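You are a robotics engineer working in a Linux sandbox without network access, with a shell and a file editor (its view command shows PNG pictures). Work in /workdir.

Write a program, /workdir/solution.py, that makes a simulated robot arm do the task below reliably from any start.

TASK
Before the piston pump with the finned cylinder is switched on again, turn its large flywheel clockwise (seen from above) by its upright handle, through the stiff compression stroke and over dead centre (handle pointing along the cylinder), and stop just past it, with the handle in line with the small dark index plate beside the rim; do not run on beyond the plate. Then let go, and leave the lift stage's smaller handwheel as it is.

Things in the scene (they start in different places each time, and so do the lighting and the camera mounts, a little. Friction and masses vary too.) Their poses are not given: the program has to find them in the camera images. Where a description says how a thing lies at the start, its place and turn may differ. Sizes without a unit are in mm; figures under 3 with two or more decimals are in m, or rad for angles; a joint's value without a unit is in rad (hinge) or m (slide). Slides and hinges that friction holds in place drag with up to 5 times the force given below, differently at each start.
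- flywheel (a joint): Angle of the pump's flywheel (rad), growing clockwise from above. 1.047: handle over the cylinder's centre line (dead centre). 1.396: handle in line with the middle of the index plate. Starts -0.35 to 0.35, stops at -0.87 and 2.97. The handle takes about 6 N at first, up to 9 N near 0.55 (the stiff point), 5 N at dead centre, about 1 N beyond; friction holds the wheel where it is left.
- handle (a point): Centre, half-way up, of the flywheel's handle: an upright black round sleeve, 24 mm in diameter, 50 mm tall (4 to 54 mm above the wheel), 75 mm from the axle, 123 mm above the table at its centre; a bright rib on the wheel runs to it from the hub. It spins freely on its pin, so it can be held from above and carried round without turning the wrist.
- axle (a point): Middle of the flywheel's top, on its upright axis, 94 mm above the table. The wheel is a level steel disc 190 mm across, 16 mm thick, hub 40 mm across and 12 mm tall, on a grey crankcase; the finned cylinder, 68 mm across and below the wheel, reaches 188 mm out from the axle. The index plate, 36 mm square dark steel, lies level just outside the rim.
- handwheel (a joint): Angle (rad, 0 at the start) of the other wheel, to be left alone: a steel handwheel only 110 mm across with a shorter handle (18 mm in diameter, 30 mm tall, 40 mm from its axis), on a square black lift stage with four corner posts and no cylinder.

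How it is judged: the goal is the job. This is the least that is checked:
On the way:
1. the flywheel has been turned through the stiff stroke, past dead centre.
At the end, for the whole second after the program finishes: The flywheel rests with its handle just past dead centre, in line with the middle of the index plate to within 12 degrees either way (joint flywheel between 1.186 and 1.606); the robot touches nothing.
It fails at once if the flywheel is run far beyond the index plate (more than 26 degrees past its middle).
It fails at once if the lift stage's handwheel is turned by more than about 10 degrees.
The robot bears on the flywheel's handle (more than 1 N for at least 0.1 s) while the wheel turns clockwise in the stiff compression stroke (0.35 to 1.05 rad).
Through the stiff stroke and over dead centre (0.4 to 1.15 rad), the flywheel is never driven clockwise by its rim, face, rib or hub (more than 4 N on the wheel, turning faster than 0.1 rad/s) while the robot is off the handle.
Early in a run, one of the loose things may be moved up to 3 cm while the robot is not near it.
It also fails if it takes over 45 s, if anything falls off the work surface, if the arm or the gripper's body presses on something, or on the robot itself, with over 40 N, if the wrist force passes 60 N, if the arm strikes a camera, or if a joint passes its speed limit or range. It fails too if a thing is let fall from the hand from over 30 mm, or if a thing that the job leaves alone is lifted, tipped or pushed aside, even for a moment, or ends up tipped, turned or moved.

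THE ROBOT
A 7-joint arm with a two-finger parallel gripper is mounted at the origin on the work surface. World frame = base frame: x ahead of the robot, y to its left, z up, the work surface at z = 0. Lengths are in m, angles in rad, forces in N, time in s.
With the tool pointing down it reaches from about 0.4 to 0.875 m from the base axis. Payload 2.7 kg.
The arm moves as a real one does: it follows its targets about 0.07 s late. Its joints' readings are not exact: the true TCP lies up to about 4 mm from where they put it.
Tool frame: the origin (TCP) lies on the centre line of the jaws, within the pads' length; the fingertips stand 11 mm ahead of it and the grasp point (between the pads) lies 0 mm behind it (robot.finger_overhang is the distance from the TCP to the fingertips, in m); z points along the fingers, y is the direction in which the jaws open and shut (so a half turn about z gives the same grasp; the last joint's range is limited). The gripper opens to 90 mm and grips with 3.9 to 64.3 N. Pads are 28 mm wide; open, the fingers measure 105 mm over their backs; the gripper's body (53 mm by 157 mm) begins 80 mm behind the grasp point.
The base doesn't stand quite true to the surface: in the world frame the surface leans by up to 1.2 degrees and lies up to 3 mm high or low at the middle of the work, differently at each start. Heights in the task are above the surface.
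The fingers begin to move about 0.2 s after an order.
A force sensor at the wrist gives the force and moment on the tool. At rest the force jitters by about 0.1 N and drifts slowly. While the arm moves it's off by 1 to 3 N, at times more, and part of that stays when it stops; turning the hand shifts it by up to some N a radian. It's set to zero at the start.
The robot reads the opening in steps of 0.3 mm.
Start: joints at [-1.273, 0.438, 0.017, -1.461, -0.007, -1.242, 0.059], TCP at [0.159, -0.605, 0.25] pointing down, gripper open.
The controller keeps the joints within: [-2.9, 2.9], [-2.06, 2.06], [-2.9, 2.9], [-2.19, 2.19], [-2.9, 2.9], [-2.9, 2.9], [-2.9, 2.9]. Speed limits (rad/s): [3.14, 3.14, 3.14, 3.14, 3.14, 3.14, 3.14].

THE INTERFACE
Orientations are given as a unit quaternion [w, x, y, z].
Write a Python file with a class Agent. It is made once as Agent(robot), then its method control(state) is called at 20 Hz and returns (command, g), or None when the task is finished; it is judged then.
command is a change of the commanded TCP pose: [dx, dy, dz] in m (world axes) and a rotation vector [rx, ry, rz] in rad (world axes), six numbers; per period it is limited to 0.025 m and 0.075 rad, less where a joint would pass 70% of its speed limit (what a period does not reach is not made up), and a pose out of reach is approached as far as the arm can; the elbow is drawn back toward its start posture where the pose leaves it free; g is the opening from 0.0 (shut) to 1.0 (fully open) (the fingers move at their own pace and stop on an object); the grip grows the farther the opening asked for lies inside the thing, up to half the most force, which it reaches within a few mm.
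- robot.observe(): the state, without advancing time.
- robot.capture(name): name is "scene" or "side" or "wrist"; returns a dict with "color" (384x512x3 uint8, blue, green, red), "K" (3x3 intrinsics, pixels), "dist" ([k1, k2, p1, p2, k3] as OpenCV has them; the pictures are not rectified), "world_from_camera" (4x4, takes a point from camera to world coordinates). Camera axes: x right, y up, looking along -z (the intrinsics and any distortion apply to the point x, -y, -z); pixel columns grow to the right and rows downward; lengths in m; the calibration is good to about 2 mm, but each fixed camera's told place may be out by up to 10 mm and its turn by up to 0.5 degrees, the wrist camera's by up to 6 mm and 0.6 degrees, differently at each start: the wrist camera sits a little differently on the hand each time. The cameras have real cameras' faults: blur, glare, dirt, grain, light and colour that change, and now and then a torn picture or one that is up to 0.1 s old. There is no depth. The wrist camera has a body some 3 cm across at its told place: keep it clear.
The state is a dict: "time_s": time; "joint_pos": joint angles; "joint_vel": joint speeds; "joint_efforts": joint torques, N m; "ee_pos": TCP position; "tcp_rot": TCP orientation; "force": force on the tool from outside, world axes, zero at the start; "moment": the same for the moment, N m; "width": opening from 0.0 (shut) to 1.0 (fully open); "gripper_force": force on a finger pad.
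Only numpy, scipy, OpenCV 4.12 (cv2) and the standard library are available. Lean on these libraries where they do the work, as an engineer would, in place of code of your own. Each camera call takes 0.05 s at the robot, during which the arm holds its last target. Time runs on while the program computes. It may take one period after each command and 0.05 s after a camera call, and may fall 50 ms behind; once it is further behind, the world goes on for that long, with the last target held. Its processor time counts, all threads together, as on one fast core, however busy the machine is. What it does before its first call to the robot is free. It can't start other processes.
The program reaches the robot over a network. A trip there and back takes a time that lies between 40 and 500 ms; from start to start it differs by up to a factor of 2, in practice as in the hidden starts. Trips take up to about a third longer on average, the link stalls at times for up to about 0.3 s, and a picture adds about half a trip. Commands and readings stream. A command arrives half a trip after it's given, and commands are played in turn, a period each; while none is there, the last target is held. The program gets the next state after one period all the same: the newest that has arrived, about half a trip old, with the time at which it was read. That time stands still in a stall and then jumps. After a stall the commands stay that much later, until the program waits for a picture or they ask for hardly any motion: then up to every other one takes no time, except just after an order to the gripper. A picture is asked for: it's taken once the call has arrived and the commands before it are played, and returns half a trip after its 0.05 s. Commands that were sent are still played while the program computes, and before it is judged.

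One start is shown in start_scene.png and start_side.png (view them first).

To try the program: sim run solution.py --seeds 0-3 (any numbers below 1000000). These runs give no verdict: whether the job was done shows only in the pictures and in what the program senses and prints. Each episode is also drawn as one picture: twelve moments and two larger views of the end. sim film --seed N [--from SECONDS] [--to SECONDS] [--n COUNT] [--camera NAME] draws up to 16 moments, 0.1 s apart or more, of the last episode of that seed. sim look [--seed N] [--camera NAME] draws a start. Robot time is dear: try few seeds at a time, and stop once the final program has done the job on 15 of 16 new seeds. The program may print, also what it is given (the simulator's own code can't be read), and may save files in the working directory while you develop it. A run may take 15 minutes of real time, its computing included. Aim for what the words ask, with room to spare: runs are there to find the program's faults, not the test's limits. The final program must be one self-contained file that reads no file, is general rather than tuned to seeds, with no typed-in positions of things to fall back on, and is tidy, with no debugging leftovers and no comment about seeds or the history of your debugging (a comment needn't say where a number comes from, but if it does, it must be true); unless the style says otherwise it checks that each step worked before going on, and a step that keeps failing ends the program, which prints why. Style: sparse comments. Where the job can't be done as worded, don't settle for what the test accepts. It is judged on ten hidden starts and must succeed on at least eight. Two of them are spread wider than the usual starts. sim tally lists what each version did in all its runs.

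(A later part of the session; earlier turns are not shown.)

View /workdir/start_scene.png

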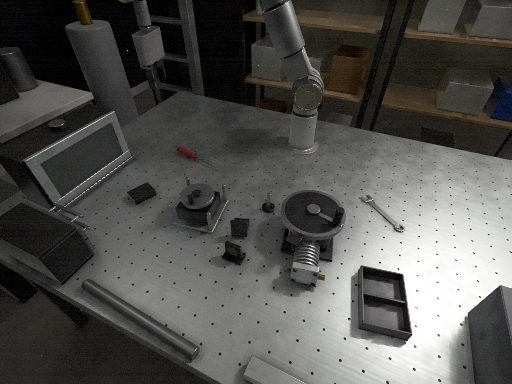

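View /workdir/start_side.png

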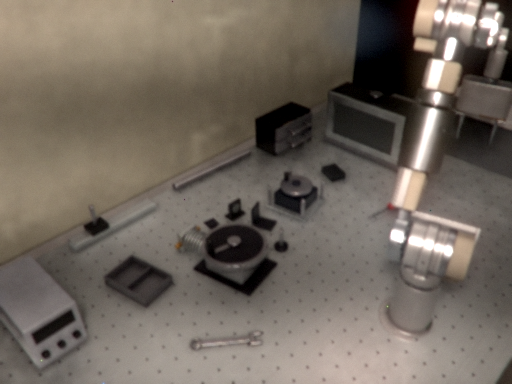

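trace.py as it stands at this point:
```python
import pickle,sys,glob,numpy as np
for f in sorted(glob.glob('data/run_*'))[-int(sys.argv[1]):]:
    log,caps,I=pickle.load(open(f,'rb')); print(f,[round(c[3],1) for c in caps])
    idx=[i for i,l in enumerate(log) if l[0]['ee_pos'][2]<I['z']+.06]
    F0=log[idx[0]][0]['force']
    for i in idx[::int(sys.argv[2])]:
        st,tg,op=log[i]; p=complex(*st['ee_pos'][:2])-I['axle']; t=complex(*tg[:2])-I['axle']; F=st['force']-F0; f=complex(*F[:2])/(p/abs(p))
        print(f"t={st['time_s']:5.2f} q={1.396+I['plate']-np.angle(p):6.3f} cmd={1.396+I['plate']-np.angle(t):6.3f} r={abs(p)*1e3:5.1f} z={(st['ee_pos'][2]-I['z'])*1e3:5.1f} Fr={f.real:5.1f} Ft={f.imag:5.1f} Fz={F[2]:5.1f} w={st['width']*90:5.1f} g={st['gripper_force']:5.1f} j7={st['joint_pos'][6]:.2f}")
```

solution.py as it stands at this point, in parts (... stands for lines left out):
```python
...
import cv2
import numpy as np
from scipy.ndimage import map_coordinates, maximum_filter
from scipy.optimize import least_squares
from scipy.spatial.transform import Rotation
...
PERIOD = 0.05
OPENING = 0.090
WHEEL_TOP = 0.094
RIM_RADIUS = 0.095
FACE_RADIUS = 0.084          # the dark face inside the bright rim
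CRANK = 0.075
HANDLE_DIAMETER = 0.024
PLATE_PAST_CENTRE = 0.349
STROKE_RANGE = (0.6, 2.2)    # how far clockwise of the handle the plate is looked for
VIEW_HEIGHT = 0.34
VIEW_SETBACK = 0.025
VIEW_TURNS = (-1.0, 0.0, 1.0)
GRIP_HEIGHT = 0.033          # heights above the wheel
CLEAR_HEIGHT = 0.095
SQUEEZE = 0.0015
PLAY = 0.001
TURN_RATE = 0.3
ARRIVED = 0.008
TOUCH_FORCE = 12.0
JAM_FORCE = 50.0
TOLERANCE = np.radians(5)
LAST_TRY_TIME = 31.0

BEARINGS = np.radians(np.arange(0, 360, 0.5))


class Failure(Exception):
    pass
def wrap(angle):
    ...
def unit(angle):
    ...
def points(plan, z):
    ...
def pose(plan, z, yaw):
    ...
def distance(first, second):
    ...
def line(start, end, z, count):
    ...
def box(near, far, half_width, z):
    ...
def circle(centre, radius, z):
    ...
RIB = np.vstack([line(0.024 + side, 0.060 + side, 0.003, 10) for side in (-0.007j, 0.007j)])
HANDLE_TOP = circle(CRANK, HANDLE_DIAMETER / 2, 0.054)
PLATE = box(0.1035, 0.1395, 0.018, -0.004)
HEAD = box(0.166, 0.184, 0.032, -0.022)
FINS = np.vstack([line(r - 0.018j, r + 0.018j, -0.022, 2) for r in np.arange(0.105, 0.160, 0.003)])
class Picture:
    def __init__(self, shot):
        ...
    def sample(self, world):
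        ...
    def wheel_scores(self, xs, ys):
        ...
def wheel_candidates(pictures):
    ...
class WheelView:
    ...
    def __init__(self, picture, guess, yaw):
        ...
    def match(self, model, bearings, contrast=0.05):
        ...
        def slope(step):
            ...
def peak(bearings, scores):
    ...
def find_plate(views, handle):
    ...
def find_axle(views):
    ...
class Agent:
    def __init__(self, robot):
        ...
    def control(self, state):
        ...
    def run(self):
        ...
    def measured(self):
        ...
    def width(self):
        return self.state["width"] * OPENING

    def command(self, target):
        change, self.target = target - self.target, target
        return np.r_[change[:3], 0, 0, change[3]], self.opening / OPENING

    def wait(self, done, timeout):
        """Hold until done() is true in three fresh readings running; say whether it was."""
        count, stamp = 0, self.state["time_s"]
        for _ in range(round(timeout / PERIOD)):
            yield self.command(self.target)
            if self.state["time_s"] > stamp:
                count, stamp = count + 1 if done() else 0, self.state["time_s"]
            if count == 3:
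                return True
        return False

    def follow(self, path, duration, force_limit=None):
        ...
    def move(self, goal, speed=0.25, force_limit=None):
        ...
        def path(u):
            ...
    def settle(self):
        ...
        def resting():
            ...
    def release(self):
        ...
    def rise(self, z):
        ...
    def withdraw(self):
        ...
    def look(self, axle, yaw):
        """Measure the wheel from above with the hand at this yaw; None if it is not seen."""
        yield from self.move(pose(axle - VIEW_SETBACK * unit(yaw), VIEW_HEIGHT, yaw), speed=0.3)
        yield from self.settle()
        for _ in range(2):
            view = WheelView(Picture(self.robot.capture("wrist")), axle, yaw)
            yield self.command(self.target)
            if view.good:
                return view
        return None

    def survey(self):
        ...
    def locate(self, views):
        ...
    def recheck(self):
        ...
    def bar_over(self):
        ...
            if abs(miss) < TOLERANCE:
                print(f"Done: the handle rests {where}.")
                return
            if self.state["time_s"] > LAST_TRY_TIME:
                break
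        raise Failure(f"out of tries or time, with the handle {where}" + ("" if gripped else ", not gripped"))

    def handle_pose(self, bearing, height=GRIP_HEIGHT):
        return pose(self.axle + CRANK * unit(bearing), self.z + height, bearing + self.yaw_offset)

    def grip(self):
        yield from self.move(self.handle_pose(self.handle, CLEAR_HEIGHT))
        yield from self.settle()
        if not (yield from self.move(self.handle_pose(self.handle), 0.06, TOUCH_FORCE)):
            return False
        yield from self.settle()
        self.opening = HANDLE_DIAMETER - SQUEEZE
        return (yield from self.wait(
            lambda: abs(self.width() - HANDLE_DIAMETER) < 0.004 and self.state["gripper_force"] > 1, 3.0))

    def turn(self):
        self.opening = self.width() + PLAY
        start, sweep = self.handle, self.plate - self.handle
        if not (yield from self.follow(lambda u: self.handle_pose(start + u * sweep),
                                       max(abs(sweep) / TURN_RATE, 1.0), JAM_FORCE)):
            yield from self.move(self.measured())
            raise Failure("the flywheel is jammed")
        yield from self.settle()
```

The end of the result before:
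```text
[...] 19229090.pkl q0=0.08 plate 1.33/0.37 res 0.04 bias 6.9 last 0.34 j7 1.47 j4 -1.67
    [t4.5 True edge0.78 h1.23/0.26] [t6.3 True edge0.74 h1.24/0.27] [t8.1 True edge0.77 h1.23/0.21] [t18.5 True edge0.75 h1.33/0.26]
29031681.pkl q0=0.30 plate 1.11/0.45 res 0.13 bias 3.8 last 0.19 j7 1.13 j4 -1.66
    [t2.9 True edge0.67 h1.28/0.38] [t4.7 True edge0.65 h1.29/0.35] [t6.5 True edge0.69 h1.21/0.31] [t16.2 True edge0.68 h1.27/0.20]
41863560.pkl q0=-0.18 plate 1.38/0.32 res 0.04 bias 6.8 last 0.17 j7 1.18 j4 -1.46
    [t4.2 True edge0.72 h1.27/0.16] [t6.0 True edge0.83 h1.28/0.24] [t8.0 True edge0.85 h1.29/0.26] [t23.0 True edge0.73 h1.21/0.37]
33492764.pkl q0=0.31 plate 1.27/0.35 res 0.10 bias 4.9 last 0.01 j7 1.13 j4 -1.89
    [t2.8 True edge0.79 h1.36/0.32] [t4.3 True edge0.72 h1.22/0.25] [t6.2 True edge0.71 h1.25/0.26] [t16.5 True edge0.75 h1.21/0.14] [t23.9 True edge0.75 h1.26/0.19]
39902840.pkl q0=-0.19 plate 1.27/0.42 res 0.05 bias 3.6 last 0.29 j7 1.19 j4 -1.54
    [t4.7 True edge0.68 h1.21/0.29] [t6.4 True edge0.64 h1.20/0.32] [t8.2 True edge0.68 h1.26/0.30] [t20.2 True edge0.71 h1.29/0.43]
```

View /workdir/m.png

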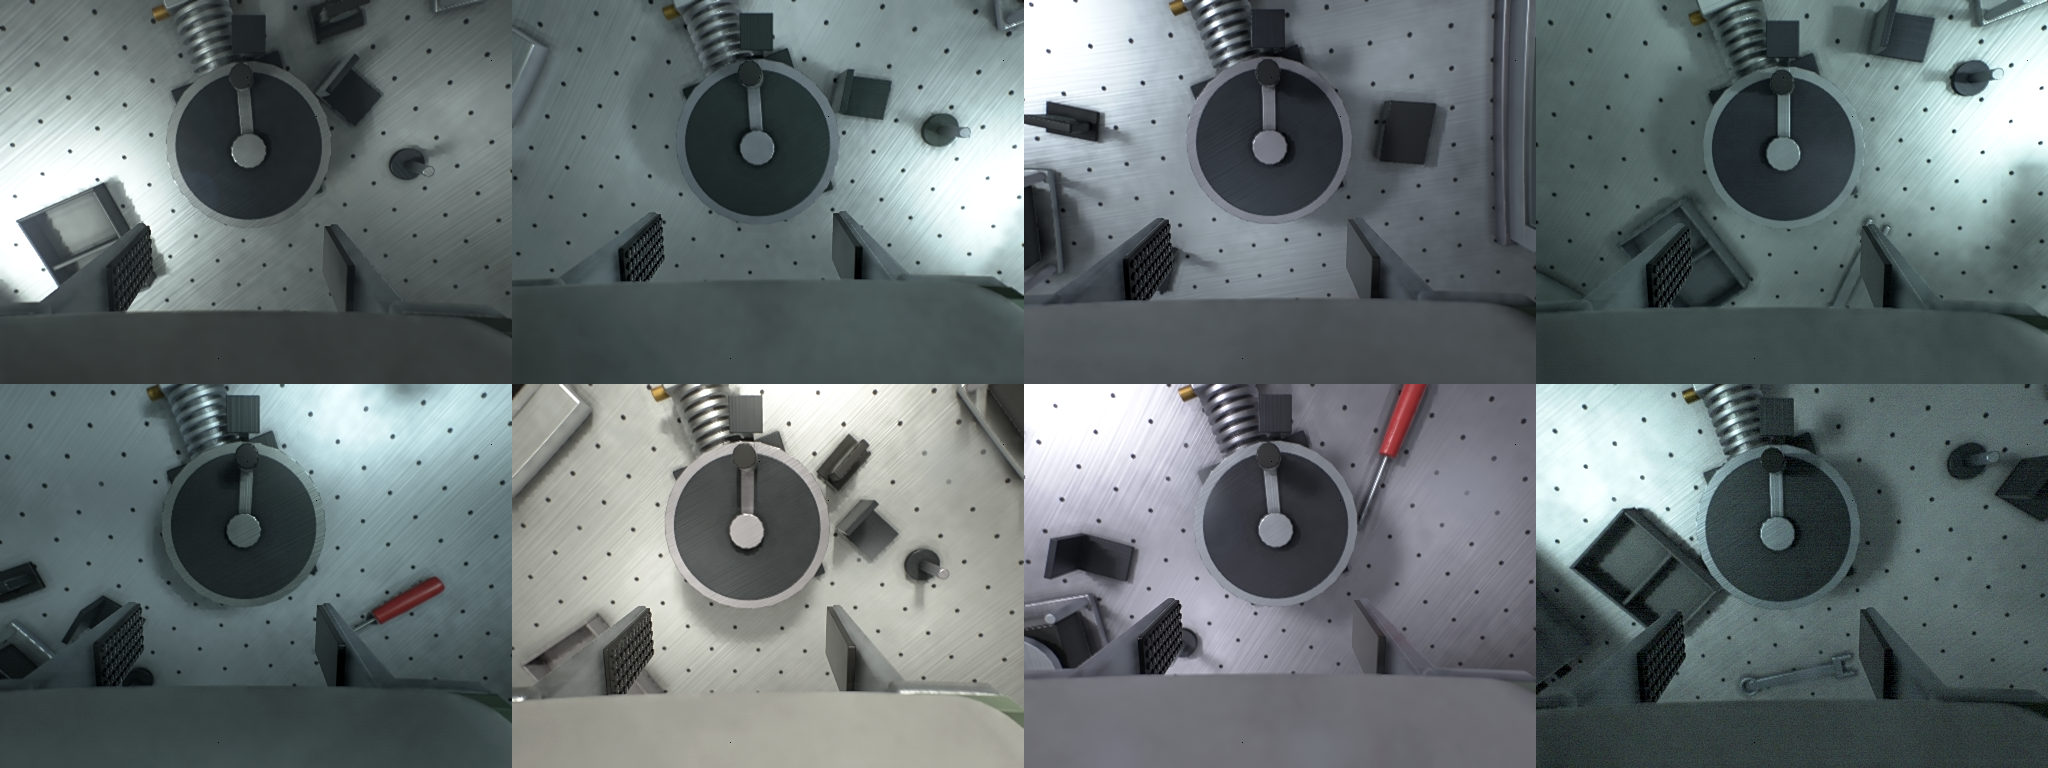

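```bash
cd /workdir; python3 trace.py 8 5 | awk '/^data/{print;next} {split($0,a,"cmd="); if (a[2]+0>1.25 || /w= 89/==0 && a[2]+0<-1) print}' | cut -c1-110; python3 trace.py 8 8 | awk '/08275315/{p=1} /19229090/{p=0} p'
```

```text
data/run_1799221486636071454.pkl [0.0, 0.0, 4.0, 5.8, 7.5, 17.5]
t=14.51 q= 1.061 cmd= 1.293 r= 74.0 z= 32.0 Fr=  3.6 Ft= 13.7 Fz=  1.0 w= 24.8 g=  6.9 j7=0.69
t=14.76 q= 1.147 cmd= 1.348 r= 73.7 z= 31.9 Fr=  3.0 Ft= 12.4 Fz=  1.1 w= 24.8 g=  6.1 j7=0.75
t=15.01 q= 1.211 cmd= 1.384 r= 73.5 z= 31.9 Fr=  2.5 Ft= 11.5 Fz=  0.6 w= 24.8 g=  5.7 j7=0.80
t=15.26 q= 1.278 cmd= 1.396 r= 74.5 z= 31.9 Fr=  1.5 Ft= 11.0 Fz= -1.2 w= 24.8 g=  5.3 j7=0.83
t=15.51 q= 1.310 cmd= 1.396 r= 75.6 z= 31.8 Fr=  1.5 Ft= 10.2 Fz= -0.8 w= 24.8 g=  4.7 j7=0.84
t=15.76 q= 1.311 cmd= 1.396 r= 75.6 z= 31.8 Fr=  1.6 Ft=  9.6 Fz= -0.6 w= 24.8 g=  4.1 j7=0.84
t=16.00 q= 1.398 cmd= 1.396 r= 76.8 z= 31.6 Fr=  1.0 Ft=  0.3 Fz=  0.3 w= 49.6 g=  0.0 j7=0.85
t=16.26 q= 1.456 cmd= 1.396 r= 73.0 z= 42.1 Fr=  0.5 Ft= -0.0 Fz= -2.0 w= 80.7 g=  0.0 j7=0.86
data/run_1799221486980296673.pkl [0.0, 0.0, 4.0, 5.9, 7.7, 18.0]
t=15.11 q= 1.134 cmd= 1.285 r= 76.5 z= 33.7 Fr= -0.3 Ft=  9.2 Fz=  6.0 w= 24.8 g=  5.2 j7=0.92
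t=15.36 q= 1.198 cmd= 1.341 r= 75.5 z= 33.8 Fr=  0.1 Ft=  8.0 Fz=  6.3 w= 24.8 g=  4.7 j7=0.99
t=15.61 q= 1.240 cmd= 1.379 r= 74.0 z= 33.8 Fr= -0.5 Ft=  7.8 Fz=  6.0 w= 24.8 g=  4.6 j7=1.03
t=15.86 q= 1.299 cmd= 1.396 r= 75.4 z= 33.9 Fr= -0.8 Ft=  6.8 Fz=  5.2 w= 24.8 g=  4.2 j7=1.06
t=16.11 q= 1.326 cmd= 1.396 r= 76.9 z= 33.9 Fr= -1.0 Ft=  6.4 Fz=  5.1 w= 24.8 g=  3.9 j7=1.08
t=16.36 q= 1.326 cmd= 1.396 r= 76.8 z= 33.9 Fr= -1.2 Ft=  5.6 Fz=  5.0 w= 24.8 g=  3.3 j7=1.08
t=16.61 q= 1.396 cmd= 1.396 r= 76.3 z= 31.3 Fr= -1.0 Ft= -1.6 Fz= -0.6 w= 50.7 g=  0.0 j7=1.09
t=16.86 q= 1.421 cmd= 1.396 r= 75.0 z= 36.1 Fr= -1.2 Ft= -0.8 Fz= -1.8 w= 80.7 g=  0.0 j7=1.10
data/run_1799221489808275315.pkl [0.0, 0.0, 3.1, 4.7, 6.4, 23.5]
t=15.56 q= 1.032 cmd= 1.280 r= 84.8 z= 35.0 Fr=  3.4 Ft= 15.9 Fz=  8.7 w= 24.8 g=  7.4 j7=-0.43
t=15.81 q= 1.106 cmd= 1.333 r= 83.5 z= 35.0 Fr=  3.1 Ft= 14.9 Fz=  7.1 w= 24.8 g=  6.8 j7=-0.37
t=16.07 q= 1.180 cmd= 1.372 r= 81.7 z= 35.0 Fr=  2.1 Ft= 13.7 Fz=  4.9 w= 24.8 g=  6.2 j7=-0.32
t=16.32 q= 1.248 cmd= 1.392 r= 79.9 z= 34.9 Fr=  2.0 Ft= 12.5 Fz=  5.0 w= 24.8 g=  5.6 j7=-0.28
t=16.57 q= 1.276 cmd= 1.396 r= 80.1 z= 34.8 Fr=  1.3 Ft= 12.3 Fz= 10.9 w= 24.8 g=  5.4 j7=-0.26
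t=16.82 q= 1.286 cmd= 1.396 r= 80.7 z= 34.1 Fr=  1.0 Ft= 12.1 Fz= 11.1 w= 24.8 g=  5.3 j7=-0.25
t=17.06 q= 1.287 cmd= 1.396 r= 81.4 z= 33.4 Fr=  1.1 Ft= 12.3 Fz= 11.1 w= 24.8 g=  5.3 j7=-0.25
t=17.32 q= 1.290 cmd= 1.396 r= 82.0 z= 32.8 Fr=  1.2 Ft= 12.2 Fz= 11.0 w= 24.8 g=  5.3 j7=-0.24
t=17.57 q= 1.290 cmd= 1.396 r= 82.2 z= 32.6 Fr=  1.5 Ft= 12.0 Fz=  9.4 w= 24.8 g=  5.1 j7=-0.24
t=17.82 q= 1.290 cmd= 1.396 r= 82.0 z= 32.6 Fr=  1.5 Ft= 12.0 Fz=  9.5 w= 24.8 g=  5.1 j7=-0.23
t=18.07 q= 1.290 cmd= 1.396 r= 81.9 z= 32.6 Fr=  1.5 Ft= 11.7 Fz=  9.6 w= 24.8 g=  5.1 j7=-0.23
t=18.31 q= 1.290 cmd= 1.396 r= 81.7 z= 32.6 Fr=  1.7 Ft= 11.8 Fz=  9.6 w= 24.8 g=  5.1 j7=-0.22
t=18.57 q= 1.290 cmd= 1.316 r= 81.6 z= 32.6 Fr=  1.7 Ft= 11.7 Fz=  9.6 w= 24.8 g=  5.1 j7=-0.22
t=18.82 q= 1.306 cmd= 1.396 r= 79.0 z= 32.5 Fr=  1.9 Ft= 13.0 Fz=  8.9 w= 24.8 g=  5.6 j7=-0.22
t=19.07 q= 1.409 cmd= 1.396 r= 73.7 z= 32.4 Fr=  0.2 Ft= 11.0 Fz=  7.6 w= 24.8 g=  4.7 j7=-0.22
t=19.31 q= 1.409 cmd= 1.396 r= 73.8 z= 32.4 Fr=  0.2 Ft= 10.6 Fz=  7.7 w= 24.8 g=  4.5 j7=-0.22
t=19.57 q= 1.444 cmd= 1.396 r= 73.5 z= 32.2 Fr=  0.7 Ft=  3.7 Fz=  1.8 w= 30.6 g=  0.8 j7=-0.22
t=19.82 q= 1.529 cmd= 1.396 r= 69.8 z= 31.7 Fr=  0.4 Ft=  1.6 Fz=  0.1 w= 59.7 g=  0.0 j7=-0.22
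t=20.07 q= 1.529 cmd= 1.396 r= 68.1 z= 38.5 Fr=  0.6 Ft=  2.0 Fz= -2.5 w= 87.9 g=  0.0 j7=-0.22
data/run_1799221510519229090.pkl [0.0, 0.0, 4.5, 6.3, 8.1, 18.5]
t=15.57 q= 1.200 cmd= 1.267 r= 79.1 z= 33.4 Fr= -0.2 Ft= 10.1 Fz=  0.6 w= 24.8 g=  5.6 j7=1.06
t=15.82 q= 1.276 cmd= 1.329 r= 79.7 z= 33.4 Fr= -0.2 Ft=  9.0 Fz=  0.7 w= 24.8 g=  5.2 j7=1.12
t=16.07 q= 1.327 cmd= 1.372 r= 79.1 z= 33.4 Fr=  0.2 Ft=  8.9 Fz=  0.3 w= 24.8 g=  5.1 j7=1.18
t=16.32 q= 1.367 cmd= 1.394 r= 78.3 z= 33.5 Fr=  0.2 Ft=  8.7 Fz= -1.1 w= 24.8 g=  5.0 j7=1.22
t=16.57 q= 1.399 cmd= 1.396 r= 80.3 z= 33.5 Fr=  0.0 Ft=  8.1 Fz= -1.9 w= 24.8 g=  4.8 j7=1.23
t=16.82 q= 1.399 cmd= 1.396 r= 80.2 z= 33.5 Fr=  0.0 Ft=  7.8 Fz= -1.8 w= 24.8 g=  4.7 j7=1.24
t=17.07 q= 1.445 cmd= 1.396 r= 80.8 z= 32.4 Fr=  0.4 Ft= -1.8 Fz=  0.1 w= 41.8 g=  0.0 j7=1.25
t=17.32 q= 1.438 cmd= 1.396 r= 78.0 z= 33.8 Fr=  0.3 Ft= -1.5 Fz= -0.2 w= 72.6 g=  0.0 j7=1.25
data/run_1799221529629031681.pkl [0.0, 0.0, 2.9, 4.7, 6.5, 16.2]
t=13.22 q= 1.125 cmd= 1.305 r= 76.4 z= 32.7 Fr=  1.5 Ft=  7.9 Fz= -6.5 w= 24.8 g=  3.2 j7=0.12
t=13.47 q= 1.208 cmd= 1.360 r= 76.6 z= 33.1 Fr=  0.9 Ft=  6.4 Fz= -5.3 w= 24.8 g=  2.6 j7=0.18
t=13.72 q= 1.285 cmd= 1.391 r= 77.4 z= 33.2 Fr=  0.4 Ft=  5.9 Fz= -5.1 w= 24.8 g=  2.3 j7=0.23
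t=13.98 q= 1.417 cmd= 1.396 r= 77.6 z= 33.0 Fr=  0.4 Ft=  4.8 Fz= -0.4 w= 24.8 g=  1.9 j7=0.25
t=14.22 q= 1.453 cmd= 1.396 r= 76.3 z= 33.6 Fr=  0.4 Ft=  1.0 Fz= -0.2 w= 24.5 g=  0.1 j7=0.26
t=14.48 q= 1.449 cmd= 1.396 r= 75.6 z= 33.7 Fr=  0.9 Ft= -4.4 Fz= -1.7 w= 24.8 g=  2.8 j7=0.27
t=14.72 q= 1.384 cmd= 1.396 r= 75.1 z= 34.3 Fr=  0.2 Ft=  1.0 Fz=  0.0 w= 46.7 g=  0.0 j7=0.27
t=14.97 q= 1.396 cmd= 1.396 r= 74.7 z= 34.0 Fr=  0.2 Ft=  1.2 Fz=  0.0 w= 76.7 g=  0.0 j7=0.28
t=15.22 q= 1.423 cmd= 1.394 r= 70.3 z= 57.0 Fr= -1.0 Ft=  0.5 Fz= -0.3 w= 89.9 g=  0.0 j7=0.28
data/run_1799221553141863560.pkl [0.0, 0.0, 4.2, 6.0, 8.0, 23.0]
t=16.05 q= 1.053 cmd= 1.309 r= 74.0 z= 34.0 Fr=  2.8 Ft= 12.6 Fz=  5.0 w= 24.8 g=  6.6 j7=0.74
t=16.31 q= 1.128 cmd= 1.356 r= 73.6 z= 34.0 Fr=  2.1 Ft= 11.7 Fz=  4.9 w= 24.8 g=  5.9 j7=0.80
t=16.55 q= 1.197 cmd= 1.386 r= 73.9 z= 34.1 Fr=  1.3 Ft= 10.6 Fz=  4.7 w= 24.8 g=  5.4 j7=0.84
t=16.81 q= 1.278 cmd= 1.396 r= 76.0 z= 34.2 Fr=  0.8 Ft=  9.1 Fz=  4.4 w= 24.8 g=  4.8 j7=0.86
t=17.06 q= 1.284 cmd= 1.396 r= 76.1 z= 34.2 Fr=  0.9 Ft=  9.6 Fz=  4.0 w= 24.8 g=  4.9 j7=0.87
t=17.31 q= 1.284 cmd= 1.396 r= 76.1 z= 34.2 Fr=  0.9 Ft=  9.5 Fz=  4.1 w= 24.8 g=  4.9 j7=0.88
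t=17.56 q= 1.284 cmd= 1.396 r= 76.1 z= 34.2 Fr=  0.9 Ft=  9.6 Fz=  4.1 w= 24.8 g=  4.9 j7=0.89
t=17.80 q= 1.284 cmd= 1.396 r= 76.1 z= 34.2 Fr=  0.9 Ft=  9.6 Fz=  4.3 w= 24.8 g=  4.9 j7=0.89
t=18.06 q= 1.284 cmd= 1.396 r= 76.1 z= 34.2 Fr=  1.0 Ft=  9.5 Fz=  4.3 w= 24.8 g=  4.9 j7=0.90
t=18.30 q= 1.284 cmd= 1.396 r= 76.1 z= 34.2 Fr=  0.8 Ft=  9.6 Fz=  4.3 w= 24.8 g=  4.9 j7=0.90
t=18.55 q= 1.284 cmd= 1.396 r= 76.1 z= 34.1 Fr=  0.8 Ft=  9.5 Fz=  4.4 w= 24.8 g=  4.9 j7=0.90
t=18.80 q= 1.284 cmd= 1.396 r= 76.1 z= 34.2 Fr=  0.9 Ft=  9.6 Fz=  4.4 w= 24.8 g=  4.9 j7=0.91
t=19.06 q= 1.288 cmd= 1.388 r= 76.1 z= 34.1 Fr=  1.3 Ft= 10.3 Fz=  5.2 w= 24.8 g=  5.2 j7=0.91
t=19.31 q= 1.399 cmd= 1.396 r= 76.1 z= 34.2 Fr=  0.3 Ft=  8.3 Fz=  7.5 w= 24.8 g=  4.4 j7=0.91
t=19.55 q= 1.403 cmd= 1.396 r= 76.2 z= 34.1 Fr= -0.2 Ft=  8.2 Fz=  8.0 w= 24.8 g=  4.1 j7=0.91
t=19.80 q= 1.417 cmd= 1.396 r= 76.3 z= 33.6 Fr= -0.4 Ft=  2.5 Fz=  1.7 w= 27.4 g=  1.1 j7=0.91
t=20.05 q= 1.506 cmd= 1.396 r= 76.0 z= 30.2 Fr=  0.2 Ft=  0.0 Fz= -0.4 w= 55.6 g=  0.0 j7=0.91
t=20.31 q= 1.533 cmd= 1.396 r= 74.7 z= 34.9 Fr=  0.5 Ft=  0.4 Fz= -1.6 w= 86.2 g=  0.0 j7=0.91
data/run_1799221577733492764.pkl [0.0, 0.0, 2.8, 4.3, 6.2, 16.5, 23.9]
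t=13.49 q= 1.050 cmd= 1.291 r= 74.6 z= 32.6 Fr=  3.9 Ft= 13.7 Fz=-12.2 w= 24.8 g=  6.9 j7=0.23
t=13.74 q= 1.133 cmd= 1.350 r= 75.2 z= 33.1 Fr=  3.7 Ft= 12.5 Fz=-12.6 w= 24.8 g=  6.3 j7=0.29
t=13.99 q= 1.195 cmd= 1.387 r= 75.5 z= 32.9 Fr=  3.3 Ft= 11.4 Fz= -4.9 w= 24.8 g=  5.8 j7=0.34
t=14.24 q= 1.252 cmd= 1.396 r= 76.1 z= 32.7 Fr=  3.0 Ft= 10.7 Fz=  2.2 w= 24.8 g=  5.5 j7=0.37
t=14.49 q= 1.306 cmd= 1.396 r= 76.8 z= 32.7 Fr=  2.8 Ft= 10.0 Fz=  0.9 w= 24.8 g=  5.1 j7=0.38
t=14.74 q= 1.306 cmd= 1.396 r= 76.8 z= 32.7 Fr=  2.9 Ft= 10.0 Fz=  1.0 w= 24.8 g=  5.0 j7=0.38
t=14.98 q= 1.355 cmd= 1.396 r= 77.0 z= 32.5 Fr=  2.0 Ft=  0.3 Fz=  0.1 w= 33.2 g=  0.1 j7=0.39
t=15.24 q= 1.402 cmd= 1.396 r= 75.2 z= 33.0 Fr=  1.9 Ft= -0.1 Fz=  0.0 w= 63.7 g=  0.0 j7=0.39
t=15.49 q= 1.437 cmd= 1.396 r= 71.2 z= 55.3 Fr=  1.8 Ft=  0.1 Fz= -1.0 w= 88.8 g=  0.0 j7=0.41
t=18.80 q= 1.296 cmd= 1.292 r= 75.2 z= 40.3 Fr=  2.0 Ft= -0.1 Fz= -0.5 w= 89.9 g=  0.0 j7=0.34
t=19.05 q= 1.295 cmd= 1.292 r= 75.1 z= 33.5 Fr=  1.6 Ft= -0.1 Fz=  0.3 w= 89.9 g=  0.0 j7=0.34
t=19.30 q= 1.290 cmd= 1.292 r= 75.2 z= 33.4 Fr=  1.6 Ft= -0.1 Fz=  0.2 w= 89.9 g=  0.0 j7=0.34
t=19.55 q= 1.286 cmd= 1.292 r= 75.2 z= 33.2 Fr=  2.0 Ft= -0.0 Fz=  0.4 w= 87.9 g=  0.0 j7=0.34
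t=19.80 q= 1.294 cmd= 1.292 r= 74.7 z= 32.8 Fr=  1.8 Ft= -0.1 Fz=  0.2 w= 60.0 g=  0.0 j7=0.34
t=20.05 q= 1.296 cmd= 1.292 r= 75.0 z= 32.7 Fr=  1.7 Ft= -0.1 Fz= -0.0 w= 30.0 g=  0.0 j7=0.35
t=20.30 q= 1.298 cmd= 1.295 r= 75.0 z= 32.8 Fr=  2.3 Ft= -0.8 Fz= -2.1 w= 23.6 g= 32.1 j7=0.35
t=20.55 q= 1.298 cmd= 1.319 r= 75.0 z= 32.8 Fr=  3.8 Ft=  0.3 Fz= -8.8 w= 23.6 g= 32.1 j7=0.35
t=20.80 q= 1.297 cmd= 1.355 r= 75.3 z= 34.2 Fr=  2.0 Ft= -0.3 Fz= -0.2 w= 24.5 g=  0.1 j7=0.37
t=21.05 q= 1.306 cmd= 1.386 r= 75.3 z= 34.3 Fr=  1.9 Ft=  8.5 Fz= -1.6 w= 24.8 g=  4.4 j7=0.39
t=21.30 q= 1.318 cmd= 1.396 r= 75.7 z= 34.4 Fr=  2.0 Ft=  9.8 Fz= -4.4 w= 24.8 g=  5.1 j7=0.42
t=21.55 q= 1.325 cmd= 1.396 r= 75.7 z= 34.3 Fr=  2.4 Ft= 10.2 Fz= -2.0 w= 24.8 g=  5.1 j7=0.43
t=21.80 q= 1.325 cmd= 1.396 r= 75.7 z= 34.3 Fr=  2.6 Ft= 10.4 Fz= -1.2 w= 24.8 g=  5.1 j7=0.43
t=22.05 q= 1.376 cmd= 1.396 r= 75.2 z= 34.0 Fr=  2.0 Ft= -0.1 Fz=  0.2 w= 48.7 g=  0.0 j7=0.43
t=22.30 q= 1.398 cmd= 1.396 r= 75.6 z= 34.0 Fr=  1.8 Ft=  0.2 Fz=  0.2 w= 78.7 g=  0.0 j7=0.43
data/run_1799221599439902840.pkl [0.0, 0.0, 4.7, 6.4, 8.2, 20.2]
t=16.72 q= 1.107 cmd= 1.310 r= 74.1 z= 35.1 Fr=  2.5 Ft= 16.0 Fz=  7.2 w= 24.8 g=  6.3 j7=0.80
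t=16.98 q= 1.190 cmd= 1.356 r= 74.4 z= 35.2 Fr=  2.3 Ft= 15.4 Fz=  7.5 w= 24.8 g=  5.7 j7=0.87
t=17.23 q= 1.254 cmd= 1.386 r= 74.7 z= 35.3 Fr=  2.4 Ft= 15.0 Fz=  7.4 w= 24.8 g=  5.3 j7=0.92
t=17.48 q= 1.318 cmd= 1.396 r= 76.3 z= 35.4 Fr=  1.7 Ft= 14.3 Fz=  6.5 w= 24.8 g=  5.1 j7=0.95
t=17.73 q= 1.362 cmd= 1.396 r= 78.3 z= 35.6 Fr=  1.2 Ft= 14.2 Fz=  6.1 w= 24.8 g=  4.9 j7=0.97
t=17.98 q= 1.363 cmd= 1.396 r= 78.3 z= 35.6 Fr=  1.4 Ft= 14.0 Fz=  6.2 w= 24.8 g=  4.9 j7=0.98
t=18.23 q= 1.365 cmd= 1.396 r= 78.3 z= 35.5 Fr=  1.1 Ft= 12.0 Fz=  5.5 w= 25.4 g=  3.7 j7=0.99
t=18.48 q= 1.465 cmd= 1.396 r= 78.2 z= 31.8 Fr=  0.9 Ft=  4.4 Fz=  0.1 w= 51.6 g=  0.0 j7=1.00
t=18.73 q= 1.473 cmd= 1.396 r= 77.6 z= 33.8 Fr=  0.9 Ft=  4.3 Fz=  0.2 w= 81.9 g=  0.0 j7=1.00
t=18.98 q= 1.554 cmd= 1.382 r= 74.7 z= 54.8 Fr=  0.1 Ft=  3.5 Fz= -1.0 w= 89.9 g=  0.0 j7=1.01
data/run_1799221489808275315.pkl [0.0, 0.0, 3.1, 4.7, 6.4, 23.5]
t= 9.32 q=-0.274 cmd=-0.281 r= 74.5 z= 56.1 Fr=  0.0 Ft=  0.0 Fz=  0.0 w= 89.9 g=  0.0 j7=-1.73
t= 9.72 q=-0.283 cmd=-0.281 r= 74.6 z= 33.7 Fr=  0.4 Ft= -0.3 Fz= -0.0 w= 89.9 g=  0.0 j7=-1.74
t=10.12 q=-0.309 cmd=-0.281 r= 75.2 z= 32.5 Fr=  0.5 Ft= -0.1 Fz= -0.0 w= 89.9 g=  0.0 j7=-1.75
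t=10.52 q=-0.284 cmd=-0.281 r= 74.6 z= 33.6 Fr=  0.4 Ft=  0.0 Fz=  0.0 w= 55.1 g=  0.0 j7=-1.75
t=10.92 q=-0.281 cmd=-0.280 r= 74.6 z= 33.8 Fr=  0.6 Ft=  0.8 Fz=  0.3 w= 23.6 g= 32.1 j7=-1.76
t=11.32 q=-0.277 cmd=-0.250 r= 74.1 z= 33.8 Fr=  0.6 Ft=  5.0 Fz=  2.4 w= 24.5 g=  2.4 j7=-1.76
t=11.72 q=-0.272 cmd=-0.176 r= 72.9 z= 33.7 Fr=  1.5 Ft= 13.4 Fz=  8.4 w= 24.8 g=  6.6 j7=-1.72
t=12.12 q=-0.195 cmd=-0.067 r= 72.6 z= 33.8 Fr=  1.3 Ft= 15.1 Fz= 10.3 w= 24.8 g=  7.5 j7=-1.64
t=12.52 q=-0.067 cmd= 0.070 r= 73.3 z= 33.9 Fr=  0.9 Ft= 15.7 Fz= 11.2 w= 24.8 g=  7.8 j7=-1.53
t=12.91 q= 0.080 cmd= 0.229 r= 74.4 z= 34.1 Fr=  1.5 Ft= 16.2 Fz= 11.9 w= 24.8 g=  8.0 j7=-1.40
t=13.32 q= 0.247 cmd= 0.401 r= 76.0 z= 34.3 Fr=  0.6 Ft= 17.4 Fz= 13.3 w= 24.8 g=  8.4 j7=-1.25
t=13.72 q= 0.415 cmd= 0.580 r= 77.8 z= 34.5 Fr=  0.9 Ft= 18.1 Fz= 13.1 w= 24.8 g=  8.6 j7=-1.09
t=14.12 q= 0.578 cmd= 0.758 r= 79.8 z= 34.6 Fr=  1.2 Ft= 18.8 Fz= 13.1 w= 24.8 g=  8.7 j7=-0.93
t=14.52 q= 0.709 cmd= 0.928 r= 83.6 z= 34.8 Fr=  2.1 Ft= 18.5 Fz= 12.6 w= 24.8 g=  8.7 j7=-0.78
t=14.91 q= 0.830 cmd= 1.082 r= 85.6 z= 34.9 Fr=  2.7 Ft= 17.9 Fz= 11.3 w= 24.8 g=  8.5 j7=-0.63
t=15.32 q= 0.960 cmd= 1.213 r= 85.4 z= 35.0 Fr=  3.1 Ft= 17.2 Fz=  9.7 w= 24.8 g=  8.0 j7=-0.50
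t=15.72 q= 1.079 cmd= 1.314 r= 84.1 z= 35.0 Fr=  3.4 Ft= 15.2 Fz=  7.8 w= 24.8 g=  7.0 j7=-0.39
t=16.12 q= 1.195 cmd= 1.377 r= 81.3 z= 34.9 Fr=  2.2 Ft= 13.6 Fz=  4.8 w= 24.8 g=  6.0 j7=-0.31
t=16.52 q= 1.271 cmd= 1.396 r= 80.1 z= 34.8 Fr=  1.2 Ft= 12.3 Fz=  9.2 w= 24.8 g=  5.4 j7=-0.26
t=16.91 q= 1.286 cmd= 1.396 r= 81.0 z= 33.8 Fr=  1.1 Ft= 12.4 Fz= 11.0 w= 24.8 g=  5.3 j7=-0.25
t=17.32 q= 1.290 cmd= 1.396 r= 82.0 z= 32.8 Fr=  1.2 Ft= 12.2 Fz= 11.0 w= 24.8 g=  5.3 j7=-0.24
t=17.72 q= 1.291 cmd= 1.396 r= 82.1 z= 32.6 Fr=  1.4 Ft= 11.9 Fz=  9.5 w= 24.8 g=  5.1 j7=-0.23
t=18.11 q= 1.290 cmd= 1.396 r= 81.8 z= 32.6 Fr=  1.4 Ft= 11.7 Fz=  9.4 w= 24.8 g=  5.1 j7=-0.23
t=18.52 q= 1.290 cmd= 1.297 r= 81.7 z= 32.6 Fr=  1.6 Ft= 11.6 Fz=  9.6 w= 24.8 g=  5.1 j7=-0.22
t=18.91 q= 1.356 cmd= 1.396 r= 76.0 z= 32.5 Fr=  1.3 Ft= 12.2 Fz=  7.7 w= 24.8 g=  5.2 j7=-0.22
t=19.31 q= 1.409 cmd= 1.396 r= 73.8 z= 32.4 Fr=  0.2 Ft= 10.6 Fz=  7.7 w= 24.8 g=  4.5 j7=-0.22
t=19.72 q= 1.524 cmd= 1.396 r= 70.4 z= 30.8 Fr=  0.1 Ft=  1.7 Fz= -0.2 w= 47.6 g=  0.0 j7=-0.22
t=20.12 q= 1.523 cmd= 1.396 r= 65.9 z= 46.7 Fr= -0.5 Ft=  1.3 Fz= -2.5 w= 89.4 g=  0.0 j7=-0.22
```

```bash
cd /workdir; python3 - <<'E'
s=open('solution.py').read()
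a=s.index("    def turn(self):")
s=s[:a]+'''    def turn(self):
        """Carry the handle to the plate. The arm gives under load, so its path is trimmed."""
        self.opening = self.width() + PLAY
        start, sweep = self.handle, self.plate - self.handle
        radius, aim = CRANK, self.plate

        def crank():
            return complex(*self.state["ee_pos"][:2]) - self.axle

        def miss():
            return wrap(self.plate - np.angle(crank()))

        def on_circle(bearing):
            nonlocal radius
            radius = np.clip(radius + TRIM_GAIN * PERIOD * (CRANK - abs(crank())), CRANK - 0.02, CRANK + 0.02)
            return self.handle_pose(bearing, radius=radius)

        def close_in():
            nonlocal aim
            aim = np.clip(aim + TRIM_GAIN * PERIOD * miss(), self.plate - 0.2, self.plate + 0.2)
            return on_circle(aim)

        if not (yield from self.follow(lambda u: on_circle(start + u * sweep),
                                       max(abs(sweep) / TURN_RATE, 1.0), JAM_FORCE)):
            yield from self.move(self.measured())
            raise Failure("the flywheel is jammed")
        yield from self.wait(lambda: False, 0.3)
        yield from self.wait(lambda: abs(miss()) < TOLERANCE / 4, 3.0, close_in)
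'''
s=s.replace('''    def handle_pose(self, bearing, height=GRIP_HEIGHT):
        return pose(self.axle + CRANK * unit(bearing)''','''    def handle_pose(self, bearing, height=GRIP_HEIGHT, radius=CRANK):
        return pose(self.axle + radius * unit(bearing)''')
s=s.replace('''    def wait(self, done, timeout):
        """Hold until done() is true in three fresh readings running; say whether it was."""''','''    def wait(self, done, timeout, steer=None):
        """Hold, or follow steer(), until done() in three fresh readings running; say if it was."""''')
s=s.replace('''            yield self.command(self.target)
            if self.state["time_s"] > stamp''','''            yield self.command(steer() if steer else self.target)
            if self.state["time_s"] > stamp''')
s=s.replace("TURN_RATE = 0.3\n","TURN_RATE = 0.25\nTRIM_GAIN = 1.2              # per second\n").replace("JAM_FORCE = 50.0","JAM_FORCE = 45.0").replace("LAST_TRY_TIME = 31.0","LAST_TRY_TIME = 32.0")
s=s.replace("        yield from self.wait(lambda: False, 0.3)\n","")
open('solution.py','w').write(s)
E
cat solution.py tail.txt > dev.py; for s in 3 19 27; do sim run dev.py --seeds $s; done; python3 trace.py 3 7 | grep -v "w= 89"
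```

```text
seed 3: ran (22.65 s)
  peaks (forces smoothed over 0.04 s; joint_speed as a share of its limit): {'wrist_N': 21.73, 'joint_speed': 0.41}
  printed:
    Done: the handle rests -1.3 degrees clockwise of the plate's middle.
    data/run_1799221669629493707.pkl {'axle': (0.5983-0.3016j), 'z': 0.0905, 'handle': -0.1481, 'plate': -0.1707, 'yaw_offset': -0.0} 6 pictures
seed 3 drawn, picture: /workdir/pics/film_18_3.png
1 run
seed 19: ran (20.39 s)
  peaks (forces smoothed over 0.04 s; joint_speed as a share of its limit): {'wrist_N': 11.42, 'joint_speed': 0.43}
  printed:
    Done: the handle rests +2.2 degrees clockwise of the plate's middle.
    data/run_1799221689329940092.pkl {'axle': (0.4693-0.2879j), 'z': 0.0879, 'handle': -0.8987, 'plate': -0.8601, 'yaw_offset': -0.0} 6 pictures
seed 19 drawn, picture: /workdir/pics/film_19_19.png
1 run
seed 27: ran (19.65 s)
  peaks (forces smoothed over 0.04 s; joint_speed as a share of its limit): {'wrist_N': 18.08, 'joint_speed': 0.44}
  printed:
    Done: the handle rests -1.4 degrees clockwise of the plate's middle.
    data/run_1799221707320007630.pkl {'axle': (0.3927-0.2286j), 'z': 0.0867, 'handle': -0.9796, 'plate': -1.0035, 'yaw_offset': -0.0} 6 pictures
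seed 27 drawn, picture: /workdir/pics/film_20_27.png
1 run
data/run_1799221669629493707.pkl [0.0, 0.0, 3.1, 4.7, 6.4, 21.1]
t=10.37 q=-0.291 cmd=-0.281 r= 74.8 z= 33.3 Fr=  0.5 Ft=  0.1 Fz= -0.1 w= 72.9 g=  0.0 j7=-1.75
t=10.72 q=-0.280 cmd=-0.281 r= 74.6 z= 33.8 Fr=  0.4 Ft= -0.1 Fz= -0.2 w= 30.8 g=  0.0 j7=-1.76
t=11.06 q=-0.281 cmd=-0.276 r= 74.6 z= 33.9 Fr=  0.9 Ft=  1.3 Fz=  0.5 w= 23.6 g= 32.1 j7=-1.76
t=11.42 q=-0.275 cmd=-0.249 r= 74.0 z= 33.8 Fr=  0.5 Ft=  5.6 Fz=  3.3 w= 24.8 g=  2.8 j7=-1.76
t=11.77 q=-0.272 cmd=-0.199 r= 73.5 z= 33.7 Fr=  0.6 Ft= 11.3 Fz=  6.9 w= 24.8 g=  5.6 j7=-1.73
t=12.12 q=-0.239 cmd=-0.129 r= 73.6 z= 33.7 Fr=  1.3 Ft= 14.8 Fz=  9.8 w= 24.8 g=  7.4 j7=-1.68
t=12.47 q=-0.159 cmd=-0.043 r= 74.6 z= 33.8 Fr=  1.0 Ft= 15.4 Fz= 10.1 w= 24.8 g=  7.6 j7=-1.61
t=12.81 q=-0.066 cmd= 0.058 r= 75.3 z= 33.9 Fr=  1.1 Ft= 15.8 Fz= 11.3 w= 24.8 g=  7.7 j7=-1.53
t=13.17 q= 0.044 cmd= 0.171 r= 76.1 z= 34.1 Fr=  1.1 Ft= 16.3 Fz= 11.8 w= 24.8 g=  8.0 j7=-1.43
t=13.51 q= 0.157 cmd= 0.292 r= 76.7 z= 34.2 Fr=  1.4 Ft= 16.7 Fz= 12.2 w= 24.8 g=  8.2 j7=-1.33
t=13.87 q= 0.279 cmd= 0.419 r= 77.2 z= 34.4 Fr=  0.8 Ft= 17.4 Fz= 12.9 w= 24.8 g=  8.4 j7=-1.22
t=14.22 q= 0.400 cmd= 0.548 r= 77.6 z= 34.5 Fr=  1.3 Ft= 17.9 Fz= 13.1 w= 24.8 g=  8.6 j7=-1.10
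t=14.57 q= 0.515 cmd= 0.678 r= 78.4 z= 34.6 Fr=  1.4 Ft= 17.9 Fz= 13.1 w= 24.8 g=  8.7 j7=-0.99
t=14.91 q= 0.610 cmd= 0.806 r= 80.2 z= 34.7 Fr=  1.8 Ft= 18.3 Fz= 12.7 w= 24.8 g=  8.7 j7=-0.88
t=15.27 q= 0.696 cmd= 0.928 r= 81.0 z= 34.8 Fr=  3.0 Ft= 18.5 Fz= 12.1 w= 24.8 g=  8.8 j7=-0.76
t=15.62 q= 0.791 cmd= 1.042 r= 78.8 z= 34.8 Fr=  4.0 Ft= 18.3 Fz= 11.3 w= 24.8 g=  8.6 j7=-0.66
t=15.97 q= 0.882 cmd= 1.144 r= 76.9 z= 34.8 Fr=  3.9 Ft= 17.1 Fz=  9.9 w= 24.8 g=  8.3 j7=-0.56
t=16.32 q= 0.969 cmd= 1.233 r= 75.4 z= 34.8 Fr=  3.8 Ft= 16.4 Fz=  8.8 w= 24.8 g=  7.7 j7=-0.47
t=16.66 q= 1.057 cmd= 1.306 r= 73.7 z= 34.8 Fr=  3.3 Ft= 15.2 Fz=  7.1 w= 24.8 g=  7.0 j7=-0.39
t=17.02 q= 1.155 cmd= 1.359 r= 71.8 z= 34.8 Fr=  3.0 Ft= 13.8 Fz=  4.9 w= 24.8 g=  6.2 j7=-0.33
t=17.37 q= 1.230 cmd= 1.389 r= 71.4 z= 34.7 Fr=  1.7 Ft= 12.5 Fz=  4.1 w= 24.8 g=  5.5 j7=-0.28
t=17.72 q= 1.258 cmd= 1.413 r= 72.7 z= 34.7 Fr=  1.6 Ft= 12.5 Fz=  4.4 w= 24.8 g=  5.4 j7=-0.25
t=18.07 q= 1.294 cmd= 1.465 r= 73.6 z= 34.7 Fr=  1.5 Ft= 12.0 Fz=  3.8 w= 24.8 g=  5.3 j7=-0.21
t=18.41 q= 1.342 cmd= 1.495 r= 73.8 z= 34.7 Fr=  1.4 Ft= 11.8 Fz=  3.5 w= 24.8 g=  5.1 j7=-0.17
t=18.77 q= 1.369 cmd= 1.511 r= 74.3 z= 34.7 Fr=  1.2 Ft= 11.8 Fz=  4.6 w= 24.8 g=  5.0 j7=-0.14
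t=19.12 q= 1.387 cmd= 1.514 r= 75.0 z= 34.6 Fr=  1.1 Ft= 11.6 Fz=  8.9 w= 24.8 g=  5.0 j7=-0.13
t=19.47 q= 1.495 cmd= 1.514 r= 74.0 z= 34.4 Fr=  0.3 Ft=  1.5 Fz= -0.1 w= 41.8 g=  0.0 j7=-0.12
t=19.82 q= 1.525 cmd= 1.514 r= 70.3 z= 32.1 Fr=  1.6 Ft=  1.3 Fz= -0.7 w= 83.9 g=  0.0 j7=-0.12
data/run_1799221689329940092.pkl [0.0, 0.0, 2.9, 4.7, 6.5, 18.8]
t= 9.78 q= 0.312 cmd= 0.315 r= 74.1 z= 33.4 Fr=  0.4 Ft=  0.0 Fz=  0.2 w= 67.2 g=  0.0 j7=-0.62
t=10.12 q= 0.310 cmd= 0.315 r= 73.9 z= 32.9 Fr=  0.3 Ft= -0.1 Fz=  0.2 w= 26.2 g=  0.0 j7=-0.62
t=10.47 q= 0.307 cmd= 0.325 r= 74.2 z= 33.0 Fr= -4.1 Ft=  5.0 Fz=  1.2 w= 23.6 g= 32.1 j7=-0.62
t=10.82 q= 0.314 cmd= 0.371 r= 77.0 z= 33.1 Fr=  0.3 Ft=  8.6 Fz= -0.4 w= 24.8 g=  4.2 j7=-0.60
t=11.18 q= 0.347 cmd= 0.447 r= 77.3 z= 33.0 Fr=  1.3 Ft= 10.8 Fz=  0.3 w= 24.8 g=  5.3 j7=-0.55
t=11.53 q= 0.426 cmd= 0.547 r= 76.6 z= 33.0 Fr=  1.2 Ft= 11.1 Fz= -0.1 w= 24.8 g=  5.5 j7=-0.49
t=11.88 q= 0.527 cmd= 0.663 r= 76.1 z= 32.9 Fr=  1.4 Ft= 11.4 Fz= -1.2 w= 24.8 g=  5.6 j7=-0.40
t=12.22 q= 0.638 cmd= 0.790 r= 75.6 z= 32.9 Fr=  1.8 Ft= 11.3 Fz= -1.9 w= 24.8 g=  5.6 j7=-0.30
t=12.58 q= 0.757 cmd= 0.920 r= 75.3 z= 32.8 Fr=  1.9 Ft= 11.5 Fz= -3.3 w= 24.8 g=  5.4 j7=-0.20
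t=12.93 q= 0.860 cmd= 1.047 r= 75.1 z= 32.7 Fr=  2.2 Ft= 10.9 Fz= -4.6 w= 24.8 g=  5.1 j7=-0.10
t=13.28 q= 0.955 cmd= 1.164 r= 74.7 z= 32.6 Fr=  2.0 Ft= 10.2 Fz= -5.8 w= 24.8 g=  4.6 j7=0.01
t=13.62 q= 1.078 cmd= 1.264 r= 73.8 z= 32.6 Fr=  1.5 Ft=  7.9 Fz= -6.5 w= 24.8 g=  3.6 j7=0.10
t=13.98 q= 1.190 cmd= 1.340 r= 73.8 z= 32.8 Fr=  0.8 Ft=  6.4 Fz= -5.6 w= 24.8 g=  2.7 j7=0.17
t=14.32 q= 1.292 cmd= 1.386 r= 74.5 z= 32.9 Fr=  0.9 Ft=  5.6 Fz= -5.0 w= 24.8 g=  2.2 j7=0.23
t=14.68 q= 1.448 cmd= 1.391 r= 76.3 z= 33.1 Fr=  0.5 Ft=  3.6 Fz= -2.9 w= 24.8 g=  1.4 j7=0.26
t=15.03 q= 1.442 cmd= 1.370 r= 74.1 z= 34.0 Fr=  0.6 Ft= -3.2 Fz= -1.5 w= 24.8 g=  2.2 j7=0.26
t=15.38 q= 1.440 cmd= 1.351 r= 74.0 z= 34.0 Fr=  0.7 Ft= -6.7 Fz= -1.1 w= 24.8 g=  3.9 j7=0.25
t=15.72 q= 1.440 cmd= 1.332 r= 74.6 z= 34.0 Fr=  1.0 Ft= -8.6 Fz= -1.3 w= 24.8 g=  4.8 j7=0.24
t=16.08 q= 1.437 cmd= 1.314 r= 74.9 z= 34.0 Fr=  1.1 Ft= -9.6 Fz= -1.5 w= 24.8 g=  5.4 j7=0.23
t=16.43 q= 1.420 cmd= 1.301 r= 74.9 z= 34.0 Fr=  1.5 Ft= -9.8 Fz= -1.7 w= 24.8 g=  5.4 j7=0.23
t=16.78 q= 1.408 cmd= 1.298 r= 74.9 z= 34.0 Fr=  1.7 Ft= -9.8 Fz= -1.8 w= 24.8 g=  5.4 j7=0.22
t=17.12 q= 1.353 cmd= 1.298 r= 74.3 z= 34.0 Fr=  0.2 Ft=  0.9 Fz= -0.0 w= 34.9 g=  0.0 j7=0.22
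t=17.48 q= 1.302 cmd= 1.298 r= 74.0 z= 34.2 Fr=  0.4 Ft=  0.8 Fz= -0.0 w= 77.8 g=  0.0 j7=0.22
data/run_1799221707320007630.pkl [0.0, 0.0, 2.8, 4.3, 6.2, 18.0]
t=10.04 q= 0.310 cmd= 0.308 r= 74.5 z= 33.6 Fr=  0.3 Ft= -0.1 Fz=  0.3 w= 80.7 g=  0.0 j7=-0.49
t=10.39 q= 0.309 cmd= 0.308 r= 74.4 z= 33.7 Fr=  0.1 Ft= -0.1 Fz=  0.3 w= 38.9 g=  0.0 j7=-0.49
t=10.74 q= 0.328 cmd= 0.314 r= 74.3 z= 33.7 Fr= -0.7 Ft= -4.4 Fz=  3.6 w= 23.6 g= 32.2 j7=-0.49
t=11.08 q= 0.327 cmd= 0.354 r= 75.7 z= 33.4 Fr=  0.4 Ft= -0.7 Fz=  1.0 w= 24.5 g=  0.5 j7=-0.48
t=11.44 q= 0.338 cmd= 0.426 r= 75.4 z= 33.1 Fr=  0.2 Ft=  8.8 Fz=  3.0 w= 24.8 g=  4.4 j7=-0.43
t=11.79 q= 0.355 cmd= 0.521 r= 76.6 z= 33.0 Fr=  1.8 Ft= 16.8 Fz=  6.3 w= 24.8 g=  8.5 j7=-0.37
t=12.13 q= 0.446 cmd= 0.635 r= 76.3 z= 33.0 Fr=  2.6 Ft= 17.2 Fz=  4.5 w= 24.8 g=  8.7 j7=-0.29
t=12.49 q= 0.556 cmd= 0.760 r= 75.8 z= 32.9 Fr=  3.0 Ft= 17.4 Fz=  2.8 w= 24.8 g=  8.8 j7=-0.20
t=12.84 q= 0.662 cmd= 0.889 r= 75.4 z= 32.9 Fr=  3.7 Ft= 17.0 Fz=  0.8 w= 24.8 g=  8.8 j7=-0.10
t=13.19 q= 0.762 cmd= 1.016 r= 74.9 z= 32.8 Fr=  4.4 Ft= 16.7 Fz= -1.9 w= 24.8 g=  8.7 j7=0.01
t=13.54 q= 0.875 cmd= 1.136 r= 73.8 z= 32.7 Fr=  4.6 Ft= 16.1 Fz= -3.8 w= 24.8 g=  8.3 j7=0.11
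t=13.89 q= 1.002 cmd= 1.240 r= 73.1 z= 32.6 Fr=  3.9 Ft= 14.4 Fz= -7.5 w= 24.8 g=  7.4 j7=0.20
t=14.24 q= 1.113 cmd= 1.322 r= 73.4 z= 32.6 Fr=  3.4 Ft= 12.7 Fz=-12.3 w= 24.8 g=  6.4 j7=0.28
t=14.59 q= 1.193 cmd= 1.376 r= 74.6 z= 32.7 Fr=  2.9 Ft= 11.8 Fz=-11.3 w= 24.8 g=  5.8 j7=0.34
t=14.94 q= 1.267 cmd= 1.396 r= 75.7 z= 32.6 Fr=  2.9 Ft= 10.5 Fz= -6.4 w= 24.8 g=  5.4 j7=0.37
t=15.29 q= 1.326 cmd= 1.434 r= 76.5 z= 32.4 Fr=  2.6 Ft= 10.4 Fz= -0.3 w= 24.8 g=  5.1 j7=0.40
t=15.64 q= 1.357 cmd= 1.455 r= 75.9 z= 32.4 Fr=  3.0 Ft=  9.6 Fz= -1.1 w= 24.8 g=  5.0 j7=0.43
t=15.99 q= 1.374 cmd= 1.467 r= 75.5 z= 32.4 Fr=  2.9 Ft=  9.8 Fz= -1.3 w= 24.8 g=  5.0 j7=0.45
t=16.34 q= 1.382 cmd= 1.468 r= 75.3 z= 32.3 Fr=  2.9 Ft=  9.7 Fz= -1.3 w= 24.8 g=  4.9 j7=0.46
t=16.69 q= 1.474 cmd= 1.468 r= 74.2 z= 32.7 Fr=  2.2 Ft=  0.0 Fz=  0.1 w= 57.7 g=  0.0 j7=0.47
```

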